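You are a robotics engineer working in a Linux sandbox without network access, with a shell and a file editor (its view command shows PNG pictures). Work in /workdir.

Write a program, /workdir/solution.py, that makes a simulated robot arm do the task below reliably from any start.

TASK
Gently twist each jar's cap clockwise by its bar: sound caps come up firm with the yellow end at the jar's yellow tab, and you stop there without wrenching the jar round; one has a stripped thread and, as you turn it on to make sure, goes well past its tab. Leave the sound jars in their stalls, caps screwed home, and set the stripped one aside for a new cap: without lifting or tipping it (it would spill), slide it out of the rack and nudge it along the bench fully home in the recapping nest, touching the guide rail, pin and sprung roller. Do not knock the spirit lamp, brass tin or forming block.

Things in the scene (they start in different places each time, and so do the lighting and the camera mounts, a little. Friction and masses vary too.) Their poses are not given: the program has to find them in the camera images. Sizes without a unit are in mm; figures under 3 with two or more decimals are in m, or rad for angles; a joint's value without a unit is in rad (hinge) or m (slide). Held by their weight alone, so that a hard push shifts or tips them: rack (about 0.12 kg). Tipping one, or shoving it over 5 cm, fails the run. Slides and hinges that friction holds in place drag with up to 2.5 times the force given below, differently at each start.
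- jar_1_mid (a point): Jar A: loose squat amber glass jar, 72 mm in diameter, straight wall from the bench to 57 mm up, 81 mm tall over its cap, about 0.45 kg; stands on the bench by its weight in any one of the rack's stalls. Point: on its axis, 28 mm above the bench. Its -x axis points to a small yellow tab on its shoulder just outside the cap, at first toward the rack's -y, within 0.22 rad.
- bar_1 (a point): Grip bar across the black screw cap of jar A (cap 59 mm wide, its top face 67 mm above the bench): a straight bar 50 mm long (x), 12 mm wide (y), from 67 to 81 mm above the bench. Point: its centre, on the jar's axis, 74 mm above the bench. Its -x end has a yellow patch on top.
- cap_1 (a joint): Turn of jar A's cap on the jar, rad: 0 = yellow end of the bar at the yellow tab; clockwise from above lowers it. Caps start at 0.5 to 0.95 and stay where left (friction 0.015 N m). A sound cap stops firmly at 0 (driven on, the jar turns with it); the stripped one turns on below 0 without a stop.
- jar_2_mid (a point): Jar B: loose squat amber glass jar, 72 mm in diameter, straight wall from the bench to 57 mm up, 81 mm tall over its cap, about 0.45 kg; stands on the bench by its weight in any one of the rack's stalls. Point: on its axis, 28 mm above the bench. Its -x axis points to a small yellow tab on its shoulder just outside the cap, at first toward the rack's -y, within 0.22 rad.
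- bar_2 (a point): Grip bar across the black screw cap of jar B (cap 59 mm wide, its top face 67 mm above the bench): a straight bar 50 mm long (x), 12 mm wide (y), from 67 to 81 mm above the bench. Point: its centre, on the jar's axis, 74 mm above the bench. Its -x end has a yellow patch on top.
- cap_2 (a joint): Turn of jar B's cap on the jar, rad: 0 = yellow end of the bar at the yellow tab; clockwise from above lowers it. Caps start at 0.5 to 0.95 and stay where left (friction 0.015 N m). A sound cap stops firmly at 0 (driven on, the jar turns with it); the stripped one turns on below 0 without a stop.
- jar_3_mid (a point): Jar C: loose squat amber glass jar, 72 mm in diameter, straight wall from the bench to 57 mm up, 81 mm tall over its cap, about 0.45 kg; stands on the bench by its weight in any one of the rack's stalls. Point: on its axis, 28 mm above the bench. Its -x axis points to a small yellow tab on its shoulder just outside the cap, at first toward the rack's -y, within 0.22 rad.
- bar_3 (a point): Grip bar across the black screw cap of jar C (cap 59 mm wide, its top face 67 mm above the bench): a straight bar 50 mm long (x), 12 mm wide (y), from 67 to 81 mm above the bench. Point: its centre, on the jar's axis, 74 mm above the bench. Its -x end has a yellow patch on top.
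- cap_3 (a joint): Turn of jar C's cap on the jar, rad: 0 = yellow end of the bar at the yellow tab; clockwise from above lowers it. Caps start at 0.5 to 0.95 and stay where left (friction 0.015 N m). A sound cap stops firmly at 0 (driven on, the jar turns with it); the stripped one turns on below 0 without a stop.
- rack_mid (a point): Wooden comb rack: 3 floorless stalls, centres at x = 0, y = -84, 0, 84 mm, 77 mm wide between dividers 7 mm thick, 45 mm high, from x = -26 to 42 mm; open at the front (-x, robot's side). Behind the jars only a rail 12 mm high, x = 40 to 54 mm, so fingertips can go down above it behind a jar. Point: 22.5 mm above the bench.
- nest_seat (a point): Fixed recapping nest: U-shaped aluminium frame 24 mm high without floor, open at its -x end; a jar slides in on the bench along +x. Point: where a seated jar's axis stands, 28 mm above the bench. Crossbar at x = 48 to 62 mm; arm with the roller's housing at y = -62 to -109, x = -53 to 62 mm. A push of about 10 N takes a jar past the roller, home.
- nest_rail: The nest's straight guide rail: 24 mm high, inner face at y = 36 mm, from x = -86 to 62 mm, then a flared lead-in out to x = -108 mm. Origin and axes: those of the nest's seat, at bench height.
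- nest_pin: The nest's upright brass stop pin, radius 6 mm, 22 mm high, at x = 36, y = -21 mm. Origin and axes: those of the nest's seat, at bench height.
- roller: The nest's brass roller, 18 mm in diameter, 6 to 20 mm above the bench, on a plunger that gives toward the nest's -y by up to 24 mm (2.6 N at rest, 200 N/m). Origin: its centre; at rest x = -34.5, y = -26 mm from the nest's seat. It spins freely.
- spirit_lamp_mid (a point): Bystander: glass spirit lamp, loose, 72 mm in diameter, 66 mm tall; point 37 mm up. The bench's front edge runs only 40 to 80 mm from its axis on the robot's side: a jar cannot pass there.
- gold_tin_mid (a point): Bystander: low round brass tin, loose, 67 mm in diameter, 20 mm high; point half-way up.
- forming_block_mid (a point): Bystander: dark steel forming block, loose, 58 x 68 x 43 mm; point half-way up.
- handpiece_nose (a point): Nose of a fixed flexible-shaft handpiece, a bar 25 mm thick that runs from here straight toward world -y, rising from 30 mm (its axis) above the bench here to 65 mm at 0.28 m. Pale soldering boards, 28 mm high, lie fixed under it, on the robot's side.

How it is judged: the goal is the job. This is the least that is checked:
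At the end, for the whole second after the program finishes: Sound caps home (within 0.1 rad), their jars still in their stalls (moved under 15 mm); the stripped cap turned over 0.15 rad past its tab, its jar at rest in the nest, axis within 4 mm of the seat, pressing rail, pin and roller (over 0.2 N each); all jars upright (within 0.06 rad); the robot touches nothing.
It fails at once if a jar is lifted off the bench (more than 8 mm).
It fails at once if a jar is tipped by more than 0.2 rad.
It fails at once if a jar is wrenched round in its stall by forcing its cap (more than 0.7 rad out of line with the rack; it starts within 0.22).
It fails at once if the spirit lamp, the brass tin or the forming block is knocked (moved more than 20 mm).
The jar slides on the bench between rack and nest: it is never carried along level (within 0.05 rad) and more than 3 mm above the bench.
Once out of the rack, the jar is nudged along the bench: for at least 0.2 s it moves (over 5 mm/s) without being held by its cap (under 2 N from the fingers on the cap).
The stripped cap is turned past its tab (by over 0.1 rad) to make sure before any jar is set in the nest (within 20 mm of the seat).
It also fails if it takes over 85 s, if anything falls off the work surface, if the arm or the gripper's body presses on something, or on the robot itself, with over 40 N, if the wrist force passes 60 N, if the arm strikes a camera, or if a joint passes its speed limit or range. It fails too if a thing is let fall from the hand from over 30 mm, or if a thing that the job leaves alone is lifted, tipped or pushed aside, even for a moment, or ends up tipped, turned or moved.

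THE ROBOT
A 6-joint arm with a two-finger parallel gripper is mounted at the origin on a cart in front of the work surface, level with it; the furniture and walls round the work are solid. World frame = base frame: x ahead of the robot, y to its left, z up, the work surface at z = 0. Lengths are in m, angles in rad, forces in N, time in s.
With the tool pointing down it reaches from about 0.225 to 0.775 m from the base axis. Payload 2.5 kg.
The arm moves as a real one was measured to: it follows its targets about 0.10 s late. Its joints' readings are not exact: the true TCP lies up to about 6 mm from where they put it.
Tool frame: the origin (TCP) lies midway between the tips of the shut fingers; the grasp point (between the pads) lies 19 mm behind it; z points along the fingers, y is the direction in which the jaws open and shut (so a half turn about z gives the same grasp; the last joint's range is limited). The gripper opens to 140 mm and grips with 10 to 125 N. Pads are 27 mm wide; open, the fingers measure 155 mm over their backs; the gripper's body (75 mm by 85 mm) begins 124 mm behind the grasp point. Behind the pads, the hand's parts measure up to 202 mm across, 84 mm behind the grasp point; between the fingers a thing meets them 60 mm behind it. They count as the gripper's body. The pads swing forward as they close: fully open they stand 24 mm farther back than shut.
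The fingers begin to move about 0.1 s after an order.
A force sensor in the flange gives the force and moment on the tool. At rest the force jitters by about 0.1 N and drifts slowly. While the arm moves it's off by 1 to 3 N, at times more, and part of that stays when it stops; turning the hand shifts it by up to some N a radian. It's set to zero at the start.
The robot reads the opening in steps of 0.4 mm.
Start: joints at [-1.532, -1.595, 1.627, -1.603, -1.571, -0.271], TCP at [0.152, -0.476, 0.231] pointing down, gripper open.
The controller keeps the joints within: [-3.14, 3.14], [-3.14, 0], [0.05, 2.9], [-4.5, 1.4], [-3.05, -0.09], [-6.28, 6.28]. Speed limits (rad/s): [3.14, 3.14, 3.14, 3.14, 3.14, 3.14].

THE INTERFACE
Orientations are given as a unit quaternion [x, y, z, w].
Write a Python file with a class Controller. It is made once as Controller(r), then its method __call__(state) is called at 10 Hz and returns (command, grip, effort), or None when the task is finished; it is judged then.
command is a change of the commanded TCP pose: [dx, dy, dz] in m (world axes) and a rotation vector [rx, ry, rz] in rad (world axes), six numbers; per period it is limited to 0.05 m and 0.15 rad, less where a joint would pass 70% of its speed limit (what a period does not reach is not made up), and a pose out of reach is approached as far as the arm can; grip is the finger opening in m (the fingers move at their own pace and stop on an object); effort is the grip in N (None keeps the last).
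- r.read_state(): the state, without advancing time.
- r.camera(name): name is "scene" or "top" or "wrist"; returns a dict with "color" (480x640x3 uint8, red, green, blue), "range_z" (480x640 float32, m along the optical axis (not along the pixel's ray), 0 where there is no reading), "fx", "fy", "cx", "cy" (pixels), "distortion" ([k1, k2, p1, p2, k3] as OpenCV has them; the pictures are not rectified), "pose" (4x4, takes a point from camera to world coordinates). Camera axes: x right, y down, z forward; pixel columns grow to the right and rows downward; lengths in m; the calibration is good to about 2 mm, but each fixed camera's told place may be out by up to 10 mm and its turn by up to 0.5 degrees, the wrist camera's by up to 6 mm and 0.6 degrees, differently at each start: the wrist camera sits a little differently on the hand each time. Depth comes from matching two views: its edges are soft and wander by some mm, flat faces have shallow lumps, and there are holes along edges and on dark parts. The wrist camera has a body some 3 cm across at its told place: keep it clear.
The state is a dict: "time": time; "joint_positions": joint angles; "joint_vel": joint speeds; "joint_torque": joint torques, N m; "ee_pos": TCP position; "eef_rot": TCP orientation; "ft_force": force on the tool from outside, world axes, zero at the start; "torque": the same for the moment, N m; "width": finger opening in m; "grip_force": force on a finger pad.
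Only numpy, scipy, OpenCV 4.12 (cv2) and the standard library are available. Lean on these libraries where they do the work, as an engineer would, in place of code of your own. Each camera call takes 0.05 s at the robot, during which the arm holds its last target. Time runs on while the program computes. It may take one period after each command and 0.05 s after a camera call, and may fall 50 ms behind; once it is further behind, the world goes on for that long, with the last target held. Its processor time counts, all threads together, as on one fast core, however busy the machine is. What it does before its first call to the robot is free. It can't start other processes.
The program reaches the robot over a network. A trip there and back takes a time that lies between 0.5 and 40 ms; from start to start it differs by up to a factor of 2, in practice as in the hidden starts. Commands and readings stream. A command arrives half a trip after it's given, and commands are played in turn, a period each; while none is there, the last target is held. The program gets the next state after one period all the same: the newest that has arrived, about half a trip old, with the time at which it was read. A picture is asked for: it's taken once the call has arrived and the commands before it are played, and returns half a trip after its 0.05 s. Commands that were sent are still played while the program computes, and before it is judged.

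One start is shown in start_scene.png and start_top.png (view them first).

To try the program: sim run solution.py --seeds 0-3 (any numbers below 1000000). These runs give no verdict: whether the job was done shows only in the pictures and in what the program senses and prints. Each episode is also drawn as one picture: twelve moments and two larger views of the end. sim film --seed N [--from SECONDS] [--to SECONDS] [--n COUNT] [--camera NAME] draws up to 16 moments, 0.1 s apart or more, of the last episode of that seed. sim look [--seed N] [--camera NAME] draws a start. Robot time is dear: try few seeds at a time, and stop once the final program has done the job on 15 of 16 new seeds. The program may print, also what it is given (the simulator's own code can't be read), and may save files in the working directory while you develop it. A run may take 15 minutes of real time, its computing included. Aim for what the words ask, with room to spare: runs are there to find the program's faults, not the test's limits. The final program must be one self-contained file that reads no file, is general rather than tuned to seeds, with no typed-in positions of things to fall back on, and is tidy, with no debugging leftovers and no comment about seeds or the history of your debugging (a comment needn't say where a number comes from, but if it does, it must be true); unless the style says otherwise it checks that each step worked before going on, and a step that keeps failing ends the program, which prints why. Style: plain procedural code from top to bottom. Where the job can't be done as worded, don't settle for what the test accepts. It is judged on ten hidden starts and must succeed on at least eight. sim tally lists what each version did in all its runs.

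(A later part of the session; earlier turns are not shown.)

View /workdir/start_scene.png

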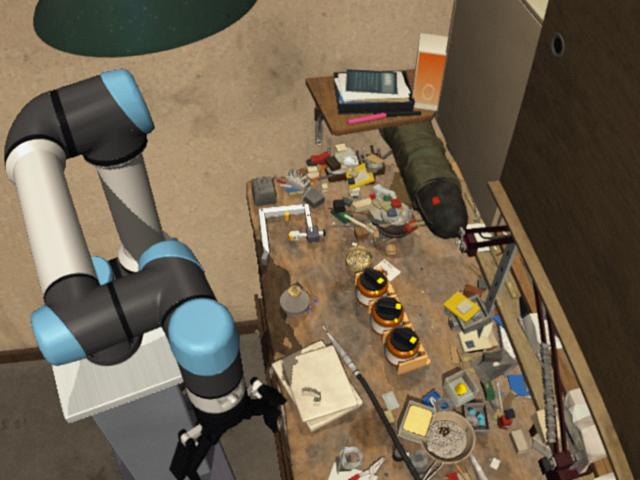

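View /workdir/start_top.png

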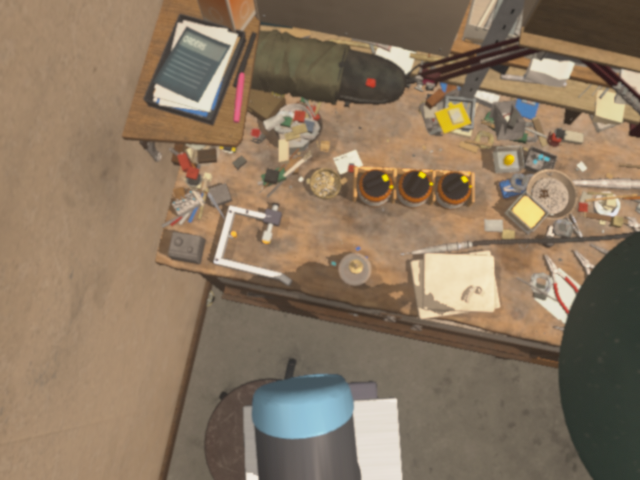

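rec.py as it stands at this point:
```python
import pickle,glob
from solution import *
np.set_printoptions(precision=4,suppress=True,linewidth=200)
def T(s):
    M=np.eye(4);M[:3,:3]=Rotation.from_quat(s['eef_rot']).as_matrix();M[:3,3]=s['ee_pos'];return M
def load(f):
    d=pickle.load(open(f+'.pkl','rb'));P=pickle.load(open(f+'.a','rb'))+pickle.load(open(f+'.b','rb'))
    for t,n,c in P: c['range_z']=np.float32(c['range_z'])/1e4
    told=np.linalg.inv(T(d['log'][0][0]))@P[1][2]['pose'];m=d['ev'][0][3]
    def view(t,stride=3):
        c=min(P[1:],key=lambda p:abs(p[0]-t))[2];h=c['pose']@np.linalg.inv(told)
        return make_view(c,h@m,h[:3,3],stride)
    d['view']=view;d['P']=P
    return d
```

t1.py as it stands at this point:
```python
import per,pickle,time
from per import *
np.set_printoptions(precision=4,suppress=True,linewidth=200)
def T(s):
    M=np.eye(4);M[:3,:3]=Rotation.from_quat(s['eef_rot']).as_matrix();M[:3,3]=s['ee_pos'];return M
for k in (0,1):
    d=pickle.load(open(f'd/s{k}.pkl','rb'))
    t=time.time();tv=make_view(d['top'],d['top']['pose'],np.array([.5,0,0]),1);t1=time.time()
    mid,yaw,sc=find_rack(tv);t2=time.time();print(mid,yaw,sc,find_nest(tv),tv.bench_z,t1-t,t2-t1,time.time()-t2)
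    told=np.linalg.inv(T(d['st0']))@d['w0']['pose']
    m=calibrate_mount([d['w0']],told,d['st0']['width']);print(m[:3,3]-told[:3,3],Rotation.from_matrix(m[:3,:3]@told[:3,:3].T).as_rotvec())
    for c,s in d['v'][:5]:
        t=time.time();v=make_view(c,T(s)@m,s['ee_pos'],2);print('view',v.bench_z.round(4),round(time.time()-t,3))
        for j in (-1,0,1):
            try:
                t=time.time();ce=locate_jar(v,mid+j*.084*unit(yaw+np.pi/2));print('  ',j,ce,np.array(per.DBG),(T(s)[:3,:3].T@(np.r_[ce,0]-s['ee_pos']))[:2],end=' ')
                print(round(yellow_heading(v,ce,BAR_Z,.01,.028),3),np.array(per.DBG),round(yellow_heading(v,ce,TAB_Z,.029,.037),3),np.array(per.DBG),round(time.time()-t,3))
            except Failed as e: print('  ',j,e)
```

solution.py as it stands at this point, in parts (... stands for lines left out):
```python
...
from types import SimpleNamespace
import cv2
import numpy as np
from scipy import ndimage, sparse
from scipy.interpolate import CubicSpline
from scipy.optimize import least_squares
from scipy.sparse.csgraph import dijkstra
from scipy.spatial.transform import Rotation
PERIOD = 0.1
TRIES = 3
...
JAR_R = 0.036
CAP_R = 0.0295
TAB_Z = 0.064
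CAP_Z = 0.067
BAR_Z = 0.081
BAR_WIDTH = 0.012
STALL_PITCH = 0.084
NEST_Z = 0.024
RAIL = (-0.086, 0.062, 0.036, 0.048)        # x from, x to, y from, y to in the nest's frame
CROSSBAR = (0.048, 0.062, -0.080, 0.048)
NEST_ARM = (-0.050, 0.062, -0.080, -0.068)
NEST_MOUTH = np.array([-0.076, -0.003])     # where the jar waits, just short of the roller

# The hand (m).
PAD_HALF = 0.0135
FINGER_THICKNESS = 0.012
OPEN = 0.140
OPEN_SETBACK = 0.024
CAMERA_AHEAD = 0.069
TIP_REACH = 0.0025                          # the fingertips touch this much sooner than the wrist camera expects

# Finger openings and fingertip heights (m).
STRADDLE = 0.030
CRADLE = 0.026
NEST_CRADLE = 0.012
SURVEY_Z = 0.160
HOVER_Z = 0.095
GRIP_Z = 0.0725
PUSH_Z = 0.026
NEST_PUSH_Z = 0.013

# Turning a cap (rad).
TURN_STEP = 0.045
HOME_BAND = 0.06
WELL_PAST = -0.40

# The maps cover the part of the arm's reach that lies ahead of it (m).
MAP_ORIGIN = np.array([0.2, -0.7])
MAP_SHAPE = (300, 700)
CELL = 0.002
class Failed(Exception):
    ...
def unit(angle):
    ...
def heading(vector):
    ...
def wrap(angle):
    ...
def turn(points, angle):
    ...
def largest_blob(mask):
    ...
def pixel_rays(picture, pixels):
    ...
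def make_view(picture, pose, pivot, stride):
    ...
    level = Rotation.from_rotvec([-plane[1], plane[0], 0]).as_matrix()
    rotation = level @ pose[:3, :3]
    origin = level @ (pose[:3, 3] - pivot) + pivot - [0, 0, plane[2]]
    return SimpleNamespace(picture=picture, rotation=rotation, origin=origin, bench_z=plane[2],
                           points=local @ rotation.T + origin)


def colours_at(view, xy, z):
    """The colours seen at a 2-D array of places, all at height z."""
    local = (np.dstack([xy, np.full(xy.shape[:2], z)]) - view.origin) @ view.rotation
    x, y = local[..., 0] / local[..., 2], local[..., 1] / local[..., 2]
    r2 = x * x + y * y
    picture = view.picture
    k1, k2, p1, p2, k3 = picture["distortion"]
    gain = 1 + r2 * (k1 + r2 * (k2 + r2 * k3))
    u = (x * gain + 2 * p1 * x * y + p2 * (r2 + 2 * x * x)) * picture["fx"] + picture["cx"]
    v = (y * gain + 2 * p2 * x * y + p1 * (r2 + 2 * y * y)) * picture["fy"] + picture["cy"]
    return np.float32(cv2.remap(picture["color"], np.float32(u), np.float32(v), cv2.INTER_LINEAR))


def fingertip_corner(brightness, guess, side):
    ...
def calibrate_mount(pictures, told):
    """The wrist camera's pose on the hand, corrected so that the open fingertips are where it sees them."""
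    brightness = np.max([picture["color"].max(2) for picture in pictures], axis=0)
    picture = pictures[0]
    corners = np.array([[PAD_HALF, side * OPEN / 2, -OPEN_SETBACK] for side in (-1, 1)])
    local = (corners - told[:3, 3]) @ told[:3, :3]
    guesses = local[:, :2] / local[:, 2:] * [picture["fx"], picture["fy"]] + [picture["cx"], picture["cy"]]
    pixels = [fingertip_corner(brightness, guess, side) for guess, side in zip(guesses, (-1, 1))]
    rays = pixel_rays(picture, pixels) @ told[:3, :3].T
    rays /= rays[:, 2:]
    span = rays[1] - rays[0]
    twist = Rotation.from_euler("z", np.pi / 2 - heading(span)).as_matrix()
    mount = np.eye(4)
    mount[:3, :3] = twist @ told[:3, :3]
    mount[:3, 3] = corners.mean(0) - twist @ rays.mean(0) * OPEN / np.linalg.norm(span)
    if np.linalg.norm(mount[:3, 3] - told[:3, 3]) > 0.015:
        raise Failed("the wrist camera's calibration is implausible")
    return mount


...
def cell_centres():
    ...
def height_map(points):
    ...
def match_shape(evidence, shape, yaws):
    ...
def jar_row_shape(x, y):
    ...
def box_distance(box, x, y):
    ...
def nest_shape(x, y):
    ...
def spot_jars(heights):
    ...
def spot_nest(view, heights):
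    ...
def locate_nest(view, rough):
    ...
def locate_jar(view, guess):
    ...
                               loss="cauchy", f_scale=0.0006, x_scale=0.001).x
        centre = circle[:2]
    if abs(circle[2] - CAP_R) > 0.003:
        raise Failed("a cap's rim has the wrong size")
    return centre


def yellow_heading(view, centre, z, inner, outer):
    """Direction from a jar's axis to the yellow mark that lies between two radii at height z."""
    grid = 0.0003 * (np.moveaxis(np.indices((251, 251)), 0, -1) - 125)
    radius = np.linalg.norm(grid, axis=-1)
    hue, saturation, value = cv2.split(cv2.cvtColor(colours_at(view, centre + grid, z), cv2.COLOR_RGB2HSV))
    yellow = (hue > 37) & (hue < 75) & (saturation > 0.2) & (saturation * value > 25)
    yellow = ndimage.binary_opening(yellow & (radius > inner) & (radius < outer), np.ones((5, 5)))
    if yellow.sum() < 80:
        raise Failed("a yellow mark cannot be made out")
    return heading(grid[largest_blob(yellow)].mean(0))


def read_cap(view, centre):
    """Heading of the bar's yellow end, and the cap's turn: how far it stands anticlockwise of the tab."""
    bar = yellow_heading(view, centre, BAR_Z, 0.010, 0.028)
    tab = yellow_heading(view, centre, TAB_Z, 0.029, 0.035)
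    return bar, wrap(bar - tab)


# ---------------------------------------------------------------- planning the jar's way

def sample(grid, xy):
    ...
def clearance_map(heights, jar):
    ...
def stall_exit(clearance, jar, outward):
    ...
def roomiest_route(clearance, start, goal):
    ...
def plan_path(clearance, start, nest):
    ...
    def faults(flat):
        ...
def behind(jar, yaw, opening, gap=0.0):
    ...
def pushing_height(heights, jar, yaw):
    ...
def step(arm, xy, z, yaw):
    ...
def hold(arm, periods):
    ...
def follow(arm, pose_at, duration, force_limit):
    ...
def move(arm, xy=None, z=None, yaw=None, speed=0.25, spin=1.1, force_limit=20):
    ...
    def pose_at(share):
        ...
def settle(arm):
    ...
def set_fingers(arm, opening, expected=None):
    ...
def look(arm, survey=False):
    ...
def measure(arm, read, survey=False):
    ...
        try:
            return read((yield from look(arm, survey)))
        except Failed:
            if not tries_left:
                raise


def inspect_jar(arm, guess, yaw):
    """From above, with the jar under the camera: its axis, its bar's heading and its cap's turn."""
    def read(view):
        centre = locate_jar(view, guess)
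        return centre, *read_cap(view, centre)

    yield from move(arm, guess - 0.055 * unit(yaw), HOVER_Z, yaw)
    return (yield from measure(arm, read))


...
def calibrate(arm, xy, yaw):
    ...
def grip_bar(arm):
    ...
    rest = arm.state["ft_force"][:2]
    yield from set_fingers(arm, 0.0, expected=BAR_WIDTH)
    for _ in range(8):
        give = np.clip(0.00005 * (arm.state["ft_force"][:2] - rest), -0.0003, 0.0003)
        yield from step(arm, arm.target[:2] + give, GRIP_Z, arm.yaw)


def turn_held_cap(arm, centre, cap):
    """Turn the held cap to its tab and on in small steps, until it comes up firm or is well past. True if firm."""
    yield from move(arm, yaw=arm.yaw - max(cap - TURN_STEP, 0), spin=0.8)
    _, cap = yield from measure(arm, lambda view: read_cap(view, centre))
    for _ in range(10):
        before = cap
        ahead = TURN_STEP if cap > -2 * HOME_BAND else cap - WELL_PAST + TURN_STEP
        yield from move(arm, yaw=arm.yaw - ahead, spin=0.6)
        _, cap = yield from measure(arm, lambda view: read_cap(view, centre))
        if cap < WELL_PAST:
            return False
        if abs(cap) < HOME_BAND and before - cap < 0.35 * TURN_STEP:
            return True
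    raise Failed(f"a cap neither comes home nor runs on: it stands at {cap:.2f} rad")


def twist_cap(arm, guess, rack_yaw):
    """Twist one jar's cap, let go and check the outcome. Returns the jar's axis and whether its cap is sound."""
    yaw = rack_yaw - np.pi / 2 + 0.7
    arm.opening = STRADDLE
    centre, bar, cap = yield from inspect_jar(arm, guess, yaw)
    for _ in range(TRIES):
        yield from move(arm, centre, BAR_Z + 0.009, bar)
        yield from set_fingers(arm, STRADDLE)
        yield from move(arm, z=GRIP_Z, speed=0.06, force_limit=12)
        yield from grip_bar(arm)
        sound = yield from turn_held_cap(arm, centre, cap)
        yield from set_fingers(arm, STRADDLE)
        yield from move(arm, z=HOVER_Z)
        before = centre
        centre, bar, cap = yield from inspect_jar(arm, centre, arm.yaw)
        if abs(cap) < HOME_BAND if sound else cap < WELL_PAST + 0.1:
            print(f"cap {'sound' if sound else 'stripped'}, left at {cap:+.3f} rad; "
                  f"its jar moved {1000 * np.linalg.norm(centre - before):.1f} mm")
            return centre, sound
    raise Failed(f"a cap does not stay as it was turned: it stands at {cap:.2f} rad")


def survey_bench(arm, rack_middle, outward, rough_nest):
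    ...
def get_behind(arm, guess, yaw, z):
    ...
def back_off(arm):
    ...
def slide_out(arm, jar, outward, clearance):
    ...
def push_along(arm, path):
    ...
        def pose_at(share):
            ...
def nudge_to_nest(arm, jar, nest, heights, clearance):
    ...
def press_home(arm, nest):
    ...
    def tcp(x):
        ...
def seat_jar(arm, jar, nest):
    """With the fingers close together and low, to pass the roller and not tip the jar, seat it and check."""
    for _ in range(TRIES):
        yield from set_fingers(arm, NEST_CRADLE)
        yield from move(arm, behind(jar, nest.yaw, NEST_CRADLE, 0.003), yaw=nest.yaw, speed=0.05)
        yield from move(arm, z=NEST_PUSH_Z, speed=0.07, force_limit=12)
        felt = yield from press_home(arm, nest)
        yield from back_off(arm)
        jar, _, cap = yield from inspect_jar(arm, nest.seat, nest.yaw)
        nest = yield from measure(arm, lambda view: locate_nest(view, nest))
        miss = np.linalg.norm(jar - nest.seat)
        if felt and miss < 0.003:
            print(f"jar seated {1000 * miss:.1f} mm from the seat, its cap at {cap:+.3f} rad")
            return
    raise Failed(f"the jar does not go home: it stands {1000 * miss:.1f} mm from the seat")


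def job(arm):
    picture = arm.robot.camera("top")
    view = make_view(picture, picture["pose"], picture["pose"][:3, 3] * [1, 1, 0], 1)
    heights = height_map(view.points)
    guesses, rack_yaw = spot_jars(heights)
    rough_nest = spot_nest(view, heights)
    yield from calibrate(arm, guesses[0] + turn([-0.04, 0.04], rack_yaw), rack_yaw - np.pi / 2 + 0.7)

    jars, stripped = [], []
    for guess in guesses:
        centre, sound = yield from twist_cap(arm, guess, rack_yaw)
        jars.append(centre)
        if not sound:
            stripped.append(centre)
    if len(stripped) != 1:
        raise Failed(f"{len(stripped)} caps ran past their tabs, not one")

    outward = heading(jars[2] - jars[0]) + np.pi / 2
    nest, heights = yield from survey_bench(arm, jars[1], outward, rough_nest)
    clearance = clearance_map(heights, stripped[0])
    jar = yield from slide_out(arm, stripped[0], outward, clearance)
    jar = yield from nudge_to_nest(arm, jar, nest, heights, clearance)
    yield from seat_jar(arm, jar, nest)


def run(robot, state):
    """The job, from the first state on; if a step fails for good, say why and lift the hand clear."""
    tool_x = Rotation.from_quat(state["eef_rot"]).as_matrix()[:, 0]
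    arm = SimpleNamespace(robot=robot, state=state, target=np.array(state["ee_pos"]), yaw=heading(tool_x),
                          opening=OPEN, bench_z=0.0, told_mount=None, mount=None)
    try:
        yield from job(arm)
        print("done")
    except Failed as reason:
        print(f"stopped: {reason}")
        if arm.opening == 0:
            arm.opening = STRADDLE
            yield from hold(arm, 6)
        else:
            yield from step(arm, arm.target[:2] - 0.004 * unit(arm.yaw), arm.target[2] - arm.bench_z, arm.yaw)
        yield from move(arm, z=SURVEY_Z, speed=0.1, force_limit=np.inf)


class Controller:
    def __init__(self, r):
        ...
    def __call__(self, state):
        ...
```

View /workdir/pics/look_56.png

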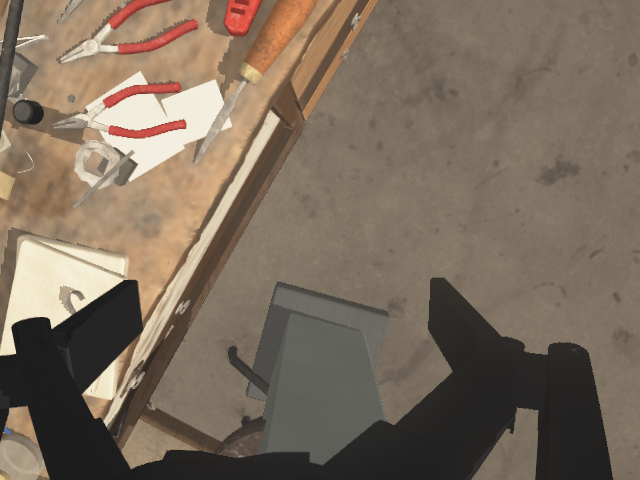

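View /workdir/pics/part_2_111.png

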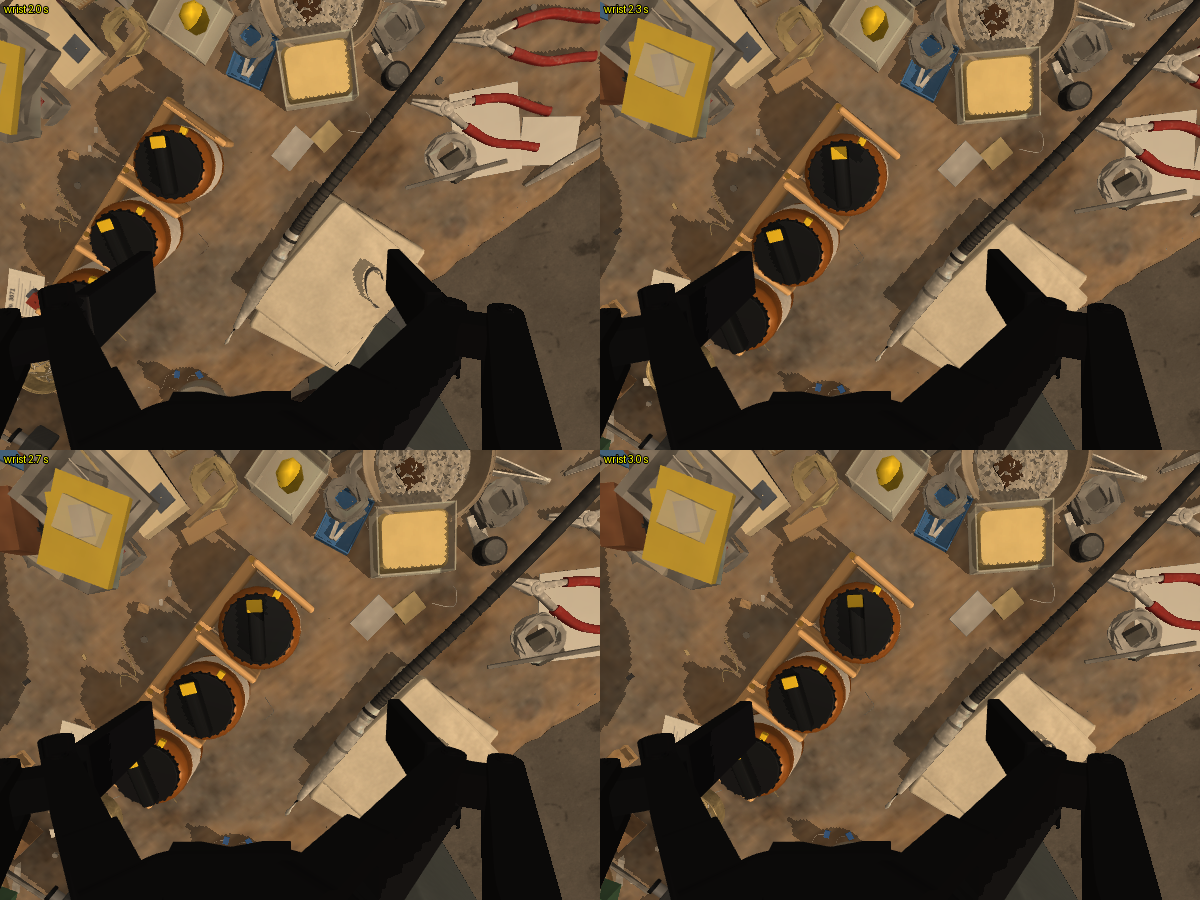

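```bash
cd /workdir; cat solution.py > cal.py; cat >> cal.py <<'E'
import pickle,time
def job(arm):
    picture = arm.robot.camera("top")
    view = make_view(picture, picture["pose"], picture["pose"][:3, 3] * [1, 1, 0], 1)
    guesses, rack_yaw = spot_jars(height_map(view.points))
    global calibrate_mount
    def calibrate_mount(p,t): pickle.dump((p,t),open('d/c%d.pkl'%(abs(view.bench_z)*1e7),'wb'))
    yield from calibrate(arm, guesses[0] + turn([-0.04, 0.04], rack_yaw), rack_yaw - np.pi / 2 + 0.7)
E
sim run cal.py --seeds 111 >/dev/null; cat > t9.py <<'E'
from rec import *
S=[pickle.load(open(f,'rb')) for f in glob.glob('d/c*.pkl')]
for f in glob.glob('d/r*.pkl'):
    d=load(f[:-4]);S.append(([d['P'][1][2],d['P'][2][2]],0))
rows=[]
for p,t in S[:3]:
    b=np.max([q['color'].max(2) for q in p],axis=0);r=[]
    for u in (128,420):
        sl=np.s_[252:352,u-45:u+45];w=b[sl];th=1.4*np.percentile(w,12)+18;print(th)
        r+=[p[0]['color'][sl][...,::-1],p[1]['color'][sl][...,::-1],np.dstack([w]*3),np.dstack([np.uint8(w<th)*255]*3)]
    rows.append(np.hstack(r))
cv2.imwrite('m.png',cv2.resize(np.vstack(rows),None,fx=2.7,fy=2.7,interpolation=0))
E
python3 t9.py
```

View /workdir/m.png

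```text
69.8
134.2
47.4
47.4
106.19999999999999
125.8
```

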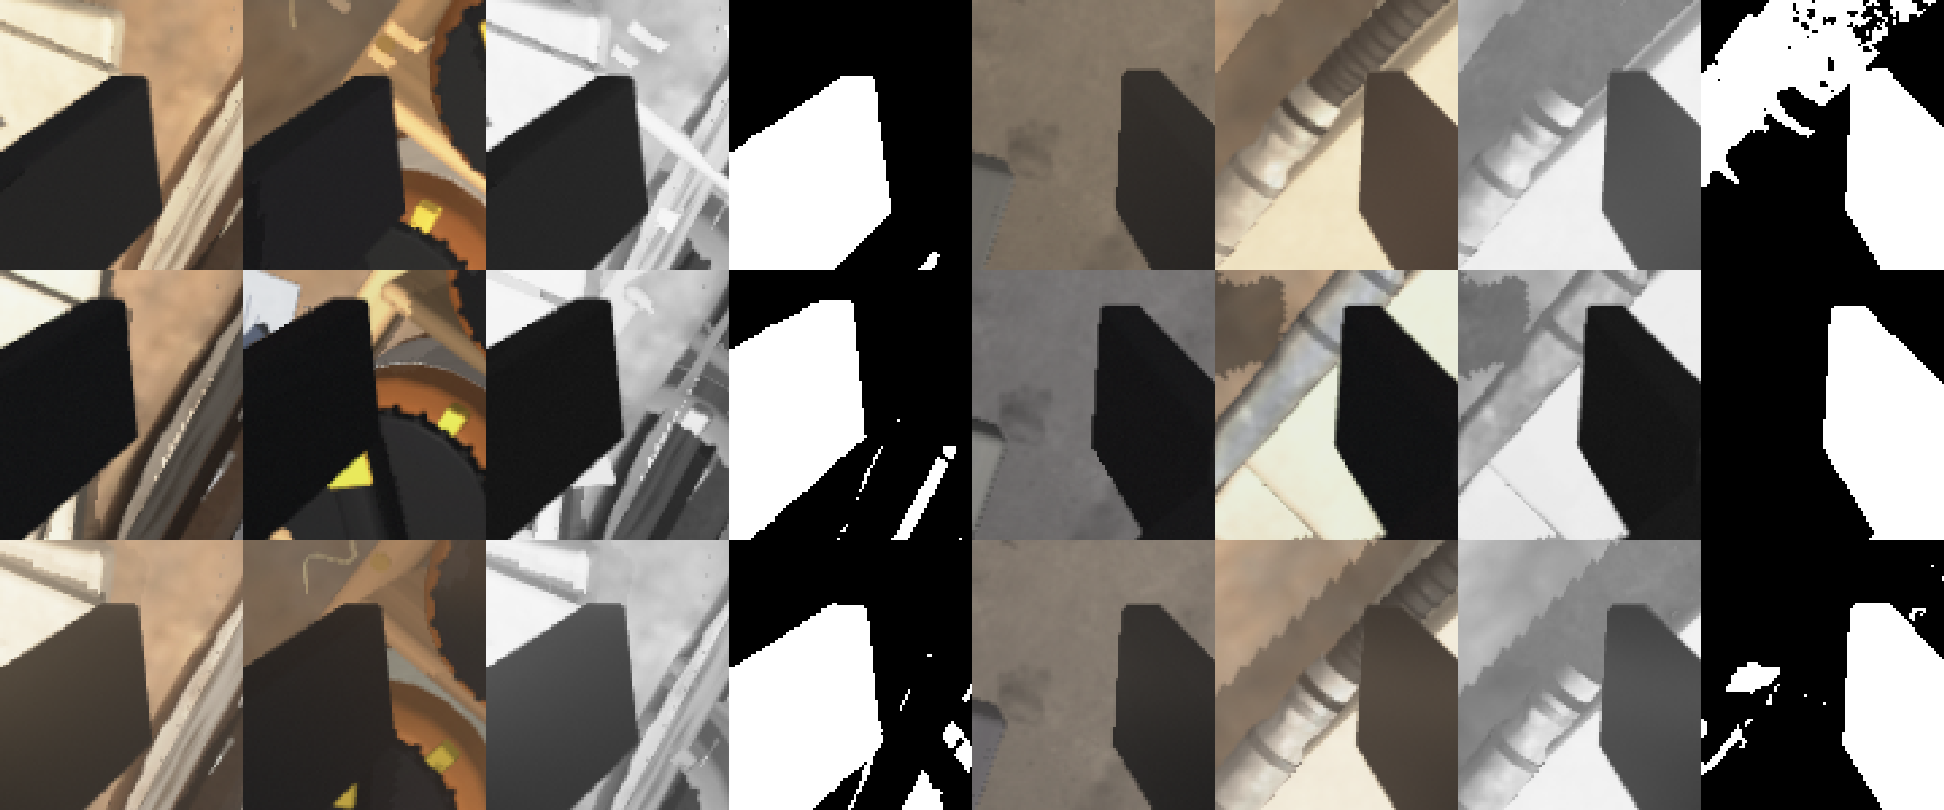

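```bash
cd /workdir; cp solution.py old.py; python3 - <<'E'
s=open('solution.py').read()
def rep(a,b):
    global s
    assert s.count(a)==1,a
    s=s.replace(a,b)
a=s.index('def colours_at(');b=s.index('    rays = pixel_rays(picture, pixels)')
s=s[:a]+'''def project(picture, local):
    """Pixels at which points in the camera's frame appear."""
    x, y = local[..., 0] / local[..., 2], local[..., 1] / local[..., 2]
    r2 = x * x + y * y
    k1, k2, p1, p2, k3 = picture["distortion"]
    gain = 1 + r2 * (k1 + r2 * (k2 + r2 * k3))
    u = (x * gain + 2 * p1 * x * y + p2 * (r2 + 2 * x * x)) * picture["fx"] + picture["cx"]
    v = (y * gain + 2 * p2 * x * y + p1 * (r2 + 2 * y * y)) * picture["fy"] + picture["cy"]
    return np.stack([u, v], axis=-1)


def colours_at(view, xy, z):
    """The colours seen at a 2-D array of places, all at height z."""
    local = (np.dstack([xy, np.full(xy.shape[:2], z)]) - view.origin) @ view.rotation
    pixels = np.float32(project(view.picture, local))
    return np.float32(cv2.remap(view.picture["color"], pixels, None, cv2.INTER_LINEAR))


def fingertip_corner(grey, front, back, side):
    """Pixel of an open finger's inner front corner, found by sliding its expected outline onto the picture's edges.

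    front and back are where the fingertip's inner corners are expected; side is -1 for the picture's left finger.
    """
    down, right = np.gradient(ndimage.gaussian_filter(grey, 0.8))
    inner_edge = front + np.linspace(0.05, 0.9, 40)[:, None] * (back - front)
    front_edge = front + np.arange(2, 11)[:, None] * [side, 0]

    def darkening(slope, edge, shifts):
        u, v = np.moveaxis(edge + shifts[:, None], -1, 0)
        return np.sqrt(ndimage.map_coordinates(slope, [v, u], order=3).clip(0)).mean(1)

    shift = np.zeros(2)
    for reach, spacing in ((30, 1), (1.5, 0.1)):
        shifts = shift + np.mgrid[-reach:reach:spacing, -reach:reach:spacing].reshape(2, -1).T
        score = darkening(-side * right, inner_edge, shifts) + 0.5 * darkening(-down, front_edge, shifts)
        shift = shifts[score.argmax()]
    if score.max() < 3:
        raise Failed("the fingertips cannot be made out in the wrist camera")
    return front + shift


def calibrate_mount(pictures, told):
    """The wrist camera's pose on the hand, corrected so that the open fingertips are where it sees them."""
    picture = pictures[0]
    grey = np.mean([p["color"].mean(2) for p in pictures], axis=0)
    corners = np.array([[PAD_HALF, side * OPEN / 2, -OPEN_SETBACK] for side in (-1, 1)])
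    fronts, backs = (project(picture, (c - told[:3, 3]) @ told[:3, :3]) for c in (corners, corners * [-1, 1, 1]))
    pixels = [fingertip_corner(grey, *finger) for finger in zip(fronts, backs, (-1, 1))]
'''+s[b:]
rep('''def yellow_heading(view, centre, z, inner, outer):
    """Direction from a jar's axis to the yellow mark that lies between two radii at height z."""''','''def yellow_heading(view, centre, z, radii, towards=0.0, spread=np.pi):
    """Direction from a jar's axis to the yellow mark at height z, between two radii and within a sector."""''')
rep('''    hue, saturation''','''    zone = (radius > radii[0]) & (radius < radii[1]) & (np.abs(wrap(heading(grid) - towards)) <= spread)
    hue, saturation''')
rep("yellow & (radius > inner) & (radius < outer)","yellow & zone")
rep('''def read_cap(view, centre):
    """Heading of the bar's yellow end, and the cap's turn: how far it stands anticlockwise of the tab."""
    bar = yellow_heading(view, centre, BAR_Z, 0.010, 0.028)
    tab = yellow_heading(view, centre, TAB_Z, 0.029, 0.035)''','''def read_cap(view, centre, expected, spread):
    """Heading of the bar's yellow end, and the cap's turn: how far that end stands anticlockwise of the tab."""
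    bar = yellow_heading(view, centre, BAR_Z, (0.010, 0.028))
    tab = yellow_heading(view, centre, TAB_Z, (0.029, 0.035), bar - expected, spread)''')
rep('''def inspect_jar(arm, guess, yaw):''','''def inspect_jar(arm, guess, yaw, expected_cap):''')
rep("return centre, *read_cap(view, centre)","return centre, *read_cap(view, centre, expected_cap, 0.7)")
a=s.index('def turn_held_cap(');b=s.index('def twist_cap(')
s=s[:a]+'''def turn_held_cap(arm, centre, cap):
    """Turn the held cap to its tab and on in small steps, until it comes up firm or is well past. True if firm."""
    for _ in range(11):
        if cap > -2 * HOME_BAND:
            stroke = max(cap - TURN_STEP, TURN_STEP)
        else:
            stroke = max(cap - WELL_PAST, 0) + TURN_STEP
        before = cap
        yield from move(arm, yaw=arm.yaw - stroke, spin=0.7)
        _, cap = yield from measure(arm, lambda view: read_cap(view, centre, before - stroke, 0.45))
        if cap < WELL_PAST:
            return False
        if abs(cap) < HOME_BAND and before - cap < 0.35 * TURN_STEP:
            return True
    raise Failed(f"a cap neither comes home nor runs on: it stands at {cap:.2f} rad")


'''+s[b:]
rep("yaw = rack_yaw - np.pi / 2 + 0.7\n    arm.opening = STRADDLE\n    centre, bar, cap = yield from inspect_jar(arm, guess, yaw)","arm.opening = STRADDLE\n    centre, bar, cap = yield from inspect_jar(arm, guess, yaw, LOOSE)")
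rep("def twist_cap(arm, guess, rack_yaw)","def twist_cap(arm, guess, yaw)")
rep("inspect_jar(arm, centre, arm.yaw)","inspect_jar(arm, centre, arm.yaw, 0 if sound else WELL_PAST)")
rep("inspect_jar(arm, nest.seat, nest.yaw)","inspect_jar(arm, nest.seat, nest.yaw, WELL_PAST)")
rep("TURN_STEP = 0.045","LOOSE = 0.72                                # a cap's turn at the start, on average\nTURN_STEP = 0.045")
rep('''    yield from calibrate(arm, guesses[0] + turn([-0.04, 0.04], rack_yaw), rack_yaw - np.pi / 2 + 0.7)
''','''    bar_yaw = rack_yaw - np.pi / 2 + LOOSE
    yield from calibrate(arm, guesses[0] - 0.055 * unit(bar_yaw), bar_yaw)
''')
rep("twist_cap(arm, guess, rack_yaw)","twist_cap(arm, guess, bar_yaw)")
open('solution.py','w').write(s)
s=open('wrapper.txt').read()
s=s.replace("int(abs(REC['ev'][1][3][1])*1e6)","int(abs(REC['pics'][0][2]['pose'][0,3])*1e6)")
open('wrapper.txt','w').write(s)
E
cat > t9.py <<'E'
from rec import *
import old,time,solution
S=[pickle.load(open(f,'rb')) for f in glob.glob('d/c*.pkl')]
for f in glob.glob('d/r*.pkl'):
    d=load(f[:-4]);S.append(([d['P'][1][2],d['P'][2][2]],S[0][1]))
    e=[(np.array(read_cap(d['view'](t),a[0],o[1] if o[1]>-1 else 0.05,.45))-o)[1] for t,n,a,o in d['ev'] if n=='read_cap'];print(np.abs(e).max())
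for k in (0,1):
    d=pickle.load(open(f'd/s{k}.pkl','rb'));S.append(([d['w0']],S[0][1]))
for p,t in S:
    try:o=old.calibrate_mount(p,t)
    except Exception: o=t
    t0=time.time();m=calibrate_mount(p,t);t0=time.time()-t0
    print((m-t)[:3,3]*1e3,(m-o)[:3,3]*1e3,Rotation.from_matrix(m[:3,:3]@t[:3,:3].T).as_rotvec()[2].round(4),[((calibrate_mount([q],t)-m)[:3,3]*1e3).round(1) for q in p[:1]],round(t0,2))
E
python3 t9.py
```

```text
0.00168375013101274
0.001480259930645822
0.0009688328392218892
1.667935563141478
[ 1.9177 -0.1732  1.2993] [ 1.9177 -0.1732  1.2993] 0.008 [array([-0.1,  0.1, -0.1])] 0.12
[-4.9459  3.1157  0.0306] [-0.0276  0.0392 -0.4813] -0.0077 [array([ 0. , -0. , -0.1])] 0.11
[-0.0465  0.1394  2.9611] [ 0.1243 -0.3308 -0.0179] -0.0009 [array([-0.,  0., -0.])] 0.11
[ 0.37   -1.6022  3.0165] [-0.1475 -0.3557 -0.3568] -0.0021 [array([-0. ,  0.1, -0.1])] 0.11
[ 6.8284 -1.7018  3.0347] [ 0.1357  0.0436 -0.8268] -0.0079 [array([0., 0., 0.])] 0.11
[2.8964 4.7877 1.8037] [-0.1953 -0.1567 -0.0105] 0.005 [array([0., 0., 0.])] 0.11
[-0.9334  0.763  -3.4072] [-0.146  -0.3367 -0.2884] 0.0063 [array([0., 0., 0.])] 0.14
```

```bash
cd /workdir; rm d/r*; sed -i 's/# the fingertips touch this much sooner than the wrist camera expects/# the fingertips touch about this much sooner than the camera expects/' solution.py; cat solution.py wrapper.txt > dev.py; sim run dev.py --seeds 119,111,101,129,117 | grep -v -e pushing_h > out.txt; grep -v read_cap out.txt; grep -e read_cap -e ^seed out.txt | head -50
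```

```text
seed 119: ran (56.94 s, 0.72 s of it while the program computed)
  peaks (forces smoothed over 0.04 s; joint_speed as a share of its limit): {'wrist_N': 19.87, 'joint_speed': 0.39}
  printed:
      2.7 calibrate_mount [ 0.0068 -0.0017  0.0031]
      3.3 locate_jar (array([ 0.5885, -0.2906]), array([ 0.9, -7. ]), np.float64(-0.0038))
      9.3 locate_jar (array([ 0.5884, -0.2915]), array([-0.1, -0.9]), np.float64(-0.0038))
    cap sound, left at +0.010 rad; its jar moved 0.9 mm
      10.9 locate_jar (array([ 0.5957, -0.2053]), array([-0.3, -5.3]), np.float64(-0.0037))
      18.8 locate_jar (array([ 0.5958, -0.2062]), array([ 0.1, -0.9]), np.float64(-0.0038))
    cap stripped, left at -0.430 rad; its jar moved 0.9 mm
      20.4 locate_jar (array([ 0.6021, -0.1225]), array([-2.3, -6.1]), np.float64(-0.0037))
      26.7 locate_jar (array([ 0.6025, -0.1231]), array([ 0.4, -0.6]), np.float64(-0.0038))
    cap sound, left at +0.007 rad; its jar moved 0.7 mm
      28.7 locate_nest (namespace(seat=array([0.4705, 0.0898]), yaw=np.float64(1.3114680528199685)), namespace(seat=array([0.472, 0.1  ]), yaw=np.float64(1.2584073464102108)))
      31.8 locate_jar (array([ 0.5951, -0.2065]), array([-0.7, -0.4]), np.float64(-0.0039))
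      35.8 locate_jar (array([ 0.5064, -0.1983]), array([0.3, 0.4]), np.float64(-0.0038))
      37.0 plan_path (np.float64(0.23), np.float64(-0.0003))
      39.1 locate_jar (array([ 0.5066, -0.1977]), array([0.2, 0.6]), np.float64(-0.0037))
      43.6 locate_jar (array([ 0.51  , -0.0841]), array([ 0.4, -0.4]), np.float64(-0.0038))
      46.3 locate_jar (array([0.4545, 0.0153]), array([ 0.6, -0.3]), np.float64(-0.0037))
      55.3 locate_jar (array([0.4699, 0.0923]), array([-0.6,  2.5]), np.float64(-0.0036))
      55.5 locate_nest (namespace(seat=array([0.4688, 0.0914]), yaw=np.float64(1.3132343289604838)), namespace(seat=array([0.4705, 0.0898]), yaw=np.float64(1.3114680528199685)))
    jar seated 1.5 mm from the seat, its cap at -0.441 rad
    done
    d/r225718
seed 111: ran (57.25 s, 0.71 s of it while the program computed)
  peaks (forces smoothed over 0.04 s; joint_speed as a share of its limit): {'wrist_N': 19.68, 'joint_speed': 0.4}
  printed:
      2.6 calibrate_mount [ 0.002  -0.0002  0.0013]
      3.1 locate_jar (array([ 0.583 , -0.3219]), array([ 3. , 14.1]), np.float64(-0.0039))
      8.8 locate_jar (array([ 0.5833, -0.3223]), array([ 0.3, -0.4]), np.float64(-0.0039))
    cap sound, left at +0.012 rad; its jar moved 0.5 mm
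      10.1 locate_jar (array([ 0.5823, -0.2378]), array([ 2.3, 14.2]), np.float64(-0.0038))
      18.3 locate_jar (array([ 0.5824, -0.2388]), array([ 0.2, -1. ]), np.float64(-0.0039))
    cap stripped, left at -0.430 rad; its jar moved 1.0 mm
      19.9 locate_jar (array([ 0.583 , -0.1536]), array([ 3. , 14.4]), np.float64(-0.0038))
      26.0 locate_jar (array([ 0.5835, -0.154 ]), array([ 0.5, -0.3]), np.float64(-0.0038))
    cap sound, left at +0.008 rad; its jar moved 0.6 mm
      28.3 locate_nest (namespace(seat=array([0.4811, 0.1123]), yaw=np.float64(1.5428345456040244)), namespace(seat=array([0.484, 0.1  ]), yaw=np.float64(1.5584073464102115)))
      31.5 locate_jar (array([ 0.5816, -0.2391]), array([-0.9, -0.3]), np.float64(-0.004))
      35.4 locate_jar (array([ 0.5006, -0.2384]), array([0.1, 0.3]), np.float64(-0.0039))
      36.6 plan_path (np.float64(0.278), np.float64(0.0019))
      38.6 locate_jar (array([ 0.5009, -0.2376]), array([0.3, 0.8]), np.float64(-0.0039))
      43.6 locate_jar (array([ 0.5045, -0.1   ]), array([ 0.1, -0.3]), np.float64(-0.0039))
      46.8 locate_jar (array([0.4821, 0.036 ]), array([ 0.2, -0.2]), np.float64(-0.0039))
      55.6 locate_jar (array([0.4811, 0.1167]), array([0. , 4.4]), np.float64(-0.0037))
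      55.8 locate_nest (namespace(seat=array([0.4803, 0.1149]), yaw=np.float64(1.5408949931424003)), namespace(seat=array([0.4811, 0.1123]), yaw=np.float64(1.5428345456040244)))
    jar seated 2.0 mm from the seat, its cap at -0.447 rad
    done
    d/r252847
seed 101: ran (57.43 s, 0.99 s of it while the program computed)
  peaks (forces smoothed over 0.04 s; joint_speed as a share of its limit): {'wrist_N': 17.45, 'joint_speed': 0.4}
  printed:
      3.0 calibrate_mount [0.0033 0.0001 0.0025]
      3.6 locate_jar (array([ 0.5921, -0.3097]), array([-3.9,  6.3]), np.float64(-0.0039))
      9.4 locate_jar (array([ 0.5925, -0.3102]), array([ 0.4, -0.5]), np.float64(-0.004))
    cap sound, left at +0.005 rad; its jar moved 0.6 mm
      10.8 locate_jar (array([ 0.597 , -0.2272]), array([1. , 4.8]), np.float64(-0.0038))
      18.9 locate_jar (array([ 0.5973, -0.2283]), array([ 0.3, -1.1]), np.float64(-0.0039))
    cap stripped, left at -0.441 rad; its jar moved 1.2 mm
      20.6 locate_jar (array([ 0.5972, -0.1438]), array([1.2, 4.2]), np.float64(-0.0038))
      26.5 locate_jar (array([ 0.5975, -0.1445]), array([ 0.3, -0.7]), np.float64(-0.0039))
    cap sound, left at +0.006 rad; its jar moved 0.7 mm
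      28.5 locate_nest (namespace(seat=array([0.4695, 0.1048]), yaw=np.float64(1.4300800503076603)), namespace(seat=array([0.472, 0.104]), yaw=np.float64(1.458407346410211)))
      31.7 locate_jar (array([ 0.5965, -0.2288]), array([-0.8, -0.5]), np.float64(-0.0039))
      35.7 locate_jar (array([ 0.5076, -0.2254]), array([0.2, 0.2]), np.float64(-0.0039))
      36.9 plan_path (np.float64(0.264), np.float64(0.0007))
      39.0 locate_jar (array([ 0.5077, -0.2246]), array([0.1, 0.9]), np.float64(-0.0038))
      43.9 locate_jar (array([ 0.5081, -0.0936]), array([ 0.2, -0.3]), np.float64(-0.0038))
      47.0 locate_jar (array([0.4621, 0.0288]), array([ 0.3, -0.4]), np.float64(-0.0038))
      55.8 locate_jar (array([0.4689, 0.108 ]), array([-0.6,  3.2]), np.float64(-0.0037))
      56.0 locate_nest (namespace(seat=array([0.4676, 0.1068]), yaw=np.float64(1.4359804504520042)), namespace(seat=array([0.4695, 0.1048]), yaw=np.float64(1.4300800503076603)))
    jar seated 1.8 mm from the seat, its cap at -0.450 rad
    done
    d/r223895
seed 129: ran (55.13 s, 0.69 s of it while the program computed)
  peaks (forces smoothed over 0.04 s; joint_speed as a share of its limit): {'wrist_N': 15.04, 'joint_speed': 0.41}
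  printed:
      2.6 calibrate_mount [ 0.003   0.0028 -0.0013]
      3.2 locate_jar (array([ 0.5892, -0.3166]), array([5.2, 7.4]), np.float64(-0.004))
      9.1 locate_jar (array([ 0.5895, -0.3173]), array([ 0.3, -0.6]), np.float64(-0.004))
    cap sound, left at +0.002 rad; its jar moved 0.7 mm
      10.6 locate_jar (array([ 0.5882, -0.2338]), array([4.2, 6.2]), np.float64(-0.0039))
      16.8 locate_jar (array([ 0.5886, -0.2342]), array([ 0.3, -0.4]), np.float64(-0.004))
    cap sound, left at +0.006 rad; its jar moved 0.5 mm
      18.0 locate_jar (array([ 0.5832, -0.1495]), array([-0.8,  6.5]), np.float64(-0.0038))
      25.8 locate_jar (array([ 0.5835, -0.1502]), array([ 0.4, -0.8]), np.float64(-0.0039))
    cap stripped, left at -0.439 rad; its jar moved 0.8 mm
      27.7 locate_nest (namespace(seat=array([0.4651, 0.1165]), yaw=np.float64(1.4677804330472781)), namespace(seat=array([0.46 , 0.116]), yaw=np.float64(1.458407346410211)))
      31.2 locate_jar (array([ 0.5829, -0.1508]), array([-0.6, -0.6]), np.float64(-0.0039))
      34.8 locate_jar (array([ 0.5089, -0.1526]), array([0.3, 0.3]), np.float64(-0.0038))
      36.1 plan_path (np.float64(0.202), np.float64(0.002))
      38.2 locate_jar (array([ 0.509, -0.152]), array([0.1, 0.6]), np.float64(-0.0039))
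      42.4 locate_jar (array([ 0.4987, -0.0528]), array([ 0.4, -0.3]), np.float64(-0.0038))
      45.0 locate_jar (array([0.4606, 0.0404]), array([ 0.4, -0.3]), np.float64(-0.0039))
      53.5 locate_jar (array([0.4642, 0.1189]), array([-0.9,  2.4]), np.float64(-0.0037))
      53.7 locate_nest (namespace(seat=array([0.4637, 0.1173]), yaw=np.float64(1.4740791057221478)), namespace(seat=array([0.4651, 0.1165]), yaw=np.float64(1.4677804330472781)))
    jar seated 1.6 mm from the seat, its cap at -0.447 rad
    done
    d/r236325
seed 117: ran (55.93 s, 0.3 s of it while the program computed)
  peaks (forces smoothed over 0.04 s; joint_speed as a share of its limit): {'wrist_N': 19.28, 'joint_speed': 0.39}
  printed:
      2.5 calibrate_mount [-0.0022 -0.0004 -0.0043]
      3.1 locate_jar (array([ 0.5892, -0.3216]), array([ 5.2, -1.6]), np.float64(-0.0052))
      9.0 locate_jar (array([ 0.5893, -0.3223]), array([ 0.1, -0.8]), np.float64(-0.0052))
    cap sound, left at +0.005 rad; its jar moved 0.8 mm
      10.5 locate_jar (array([ 0.593 , -0.2372]), array([ 9. , -1.2]), np.float64(-0.0051))
      18.5 locate_jar (array([ 0.593 , -0.2387]), array([-0. , -1.5]), np.float64(-0.0052))
    cap stripped, left at -0.430 rad; its jar moved 1.5 mm
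      20.4 locate_jar (array([ 0.5974, -0.1528]), array([13.4, -0.8]), np.float64(-0.005))
      26.3 locate_jar (array([ 0.5978, -0.1535]), array([ 0.3, -0.7]), np.float64(-0.0052))
    cap sound, left at +0.007 rad; its jar moved 0.8 mm
      28.5 locate_nest (namespace(seat=array([0.4836, 0.0913]), yaw=np.float64(1.7096336904646714)), namespace(seat=array([0.48 , 0.096]), yaw=np.float64(1.6584073464102111)))
      31.5 locate_jar (array([ 0.5923, -0.239 ]), array([-0.7, -0.3]), np.float64(-0.0052))
      35.4 locate_jar (array([ 0.5075, -0.2342]), array([0.4, 0.2]), np.float64(-0.005))
      36.6 plan_path (np.float64(0.251), np.float64(0.0012))
      38.6 locate_jar (array([ 0.5075, -0.2335]), array([-0. ,  0.7]), np.float64(-0.0052))
      43.3 locate_jar (array([ 0.5037, -0.1092]), array([-0. , -0.4]), np.float64(-0.0049))
      46.2 locate_jar (array([0.497 , 0.0161]), array([-0.1, -0.4]), np.float64(-0.0048))
      54.3 locate_jar (array([0.4829, 0.0945]), array([-0.7,  3.2]), np.float64(-0.0051))
      54.5 locate_nest (namespace(seat=array([0.4821, 0.0933]), yaw=np.float64(1.7083005560188602)), namespace(seat=array([0.4836, 0.0913]), yaw=np.float64(1.7096336904646714)))
    jar seated 1.4 mm from the seat, its cap at -0.450 rad
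    done
    d/r253634
seed 101 drawn, picture: /workdir/pics/film_24_101.png
seed 111 drawn, picture: /workdir/pics/film_24_111.png
seed 117 drawn, picture: /workdir/pics/film_24_117.png
seed 119 drawn, picture: /workdir/pics/film_24_119.png
seed 129 drawn, picture: /workdir/pics/film_24_129.png
5 run
seed 119: ran (56.94 s, 0.72 s of it while the program computed)
      3.3 read_cap bar -1.282 cap 0.583 tab -1.865
      7.3 read_cap bar -1.861 cap 0.033 tab -1.895
      7.7 read_cap bar -1.902 cap -0.011 tab -1.891
      8.2 read_cap bar -1.949 cap -0.011 tab -1.938
      9.3 read_cap bar -1.904 cap 0.010 tab -1.914
      10.9 read_cap bar -0.870 cap 0.616 tab -1.486
      14.7 read_cap bar -1.488 cap 0.032 tab -1.520
      15.2 read_cap bar -1.532 cap -0.013 tab -1.519
      15.6 read_cap bar -1.576 cap -0.060 tab -1.517
      16.1 read_cap bar -1.618 cap -0.100 tab -1.518
      16.5 read_cap bar -1.665 cap -0.144 tab -1.521
      17.7 read_cap bar -1.957 cap -0.428 tab -1.528
      18.8 read_cap bar -1.921 cap -0.430 tab -1.490
      20.4 read_cap bar -0.775 cap 0.935 tab -1.711
      24.6 read_cap bar -1.706 cap 0.041 tab -1.747
      25.1 read_cap bar -1.748 cap -0.001 tab -1.747
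      25.5 read_cap bar -1.780 cap -0.006 tab -1.774
      26.7 read_cap bar -1.753 cap 0.007 tab -1.759
      55.3 read_cap bar -0.171 cap -0.441 tab 0.270
seed 111: ran (57.25 s, 0.71 s of it while the program computed)
      3.1 read_cap bar -0.838 cap 0.544 tab -1.382
      6.8 read_cap bar -1.376 cap 0.034 tab -1.410
      7.2 read_cap bar -1.418 cap -0.009 tab -1.409
      7.7 read_cap bar -1.457 cap -0.006 tab -1.451
      8.8 read_cap bar -1.423 cap 0.012 tab -1.434
      10.1 read_cap bar -0.638 cap 0.845 tab -1.483
      14.2 read_cap bar -1.471 cap 0.036 tab -1.507
      14.6 read_cap bar -1.517 cap -0.013 tab -1.503
      15.1 read_cap bar -1.558 cap -0.054 tab -1.504
      15.5 read_cap bar -1.601 cap -0.094 tab -1.507
      16.0 read_cap bar -1.649 cap -0.141 tab -1.508
      17.1 read_cap bar -1.944 cap -0.426 tab -1.519
      18.3 read_cap bar -1.919 cap -0.430 tab -1.489
      19.9 read_cap bar -0.585 cap 0.785 tab -1.369
      24.0 read_cap bar -1.357 cap 0.038 tab -1.395
      24.4 read_cap bar -1.400 cap -0.006 tab -1.393
      24.9 read_cap bar -1.433 cap -0.001 tab -1.432
      26.0 read_cap bar -1.415 cap 0.008 tab -1.423
      55.6 read_cap bar -0.593 cap -0.447 tab -0.146
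seed 101: ran (57.43 s, 0.99 s of it while the program computed)
      3.6 read_cap bar -0.887 cap 0.661 tab -1.547
      7.4 read_cap bar -1.531 cap 0.042 tab -1.573
      7.8 read_cap bar -1.572 cap 0.002 tab -1.574
      8.3 read_cap bar -1.615 cap -0.004 tab -1.610
      9.4 read_cap bar -1.587 cap 0.005 tab -1.591
      10.8 read_cap bar -0.705 cap 0.798 tab -1.503
      14.8 read_cap bar -1.487 cap 0.040 tab -1.527
      15.3 read_cap bar -1.532 cap -0.008 tab -1.525
      15.7 read_cap bar -1.574 cap -0.053 tab -1.521
```

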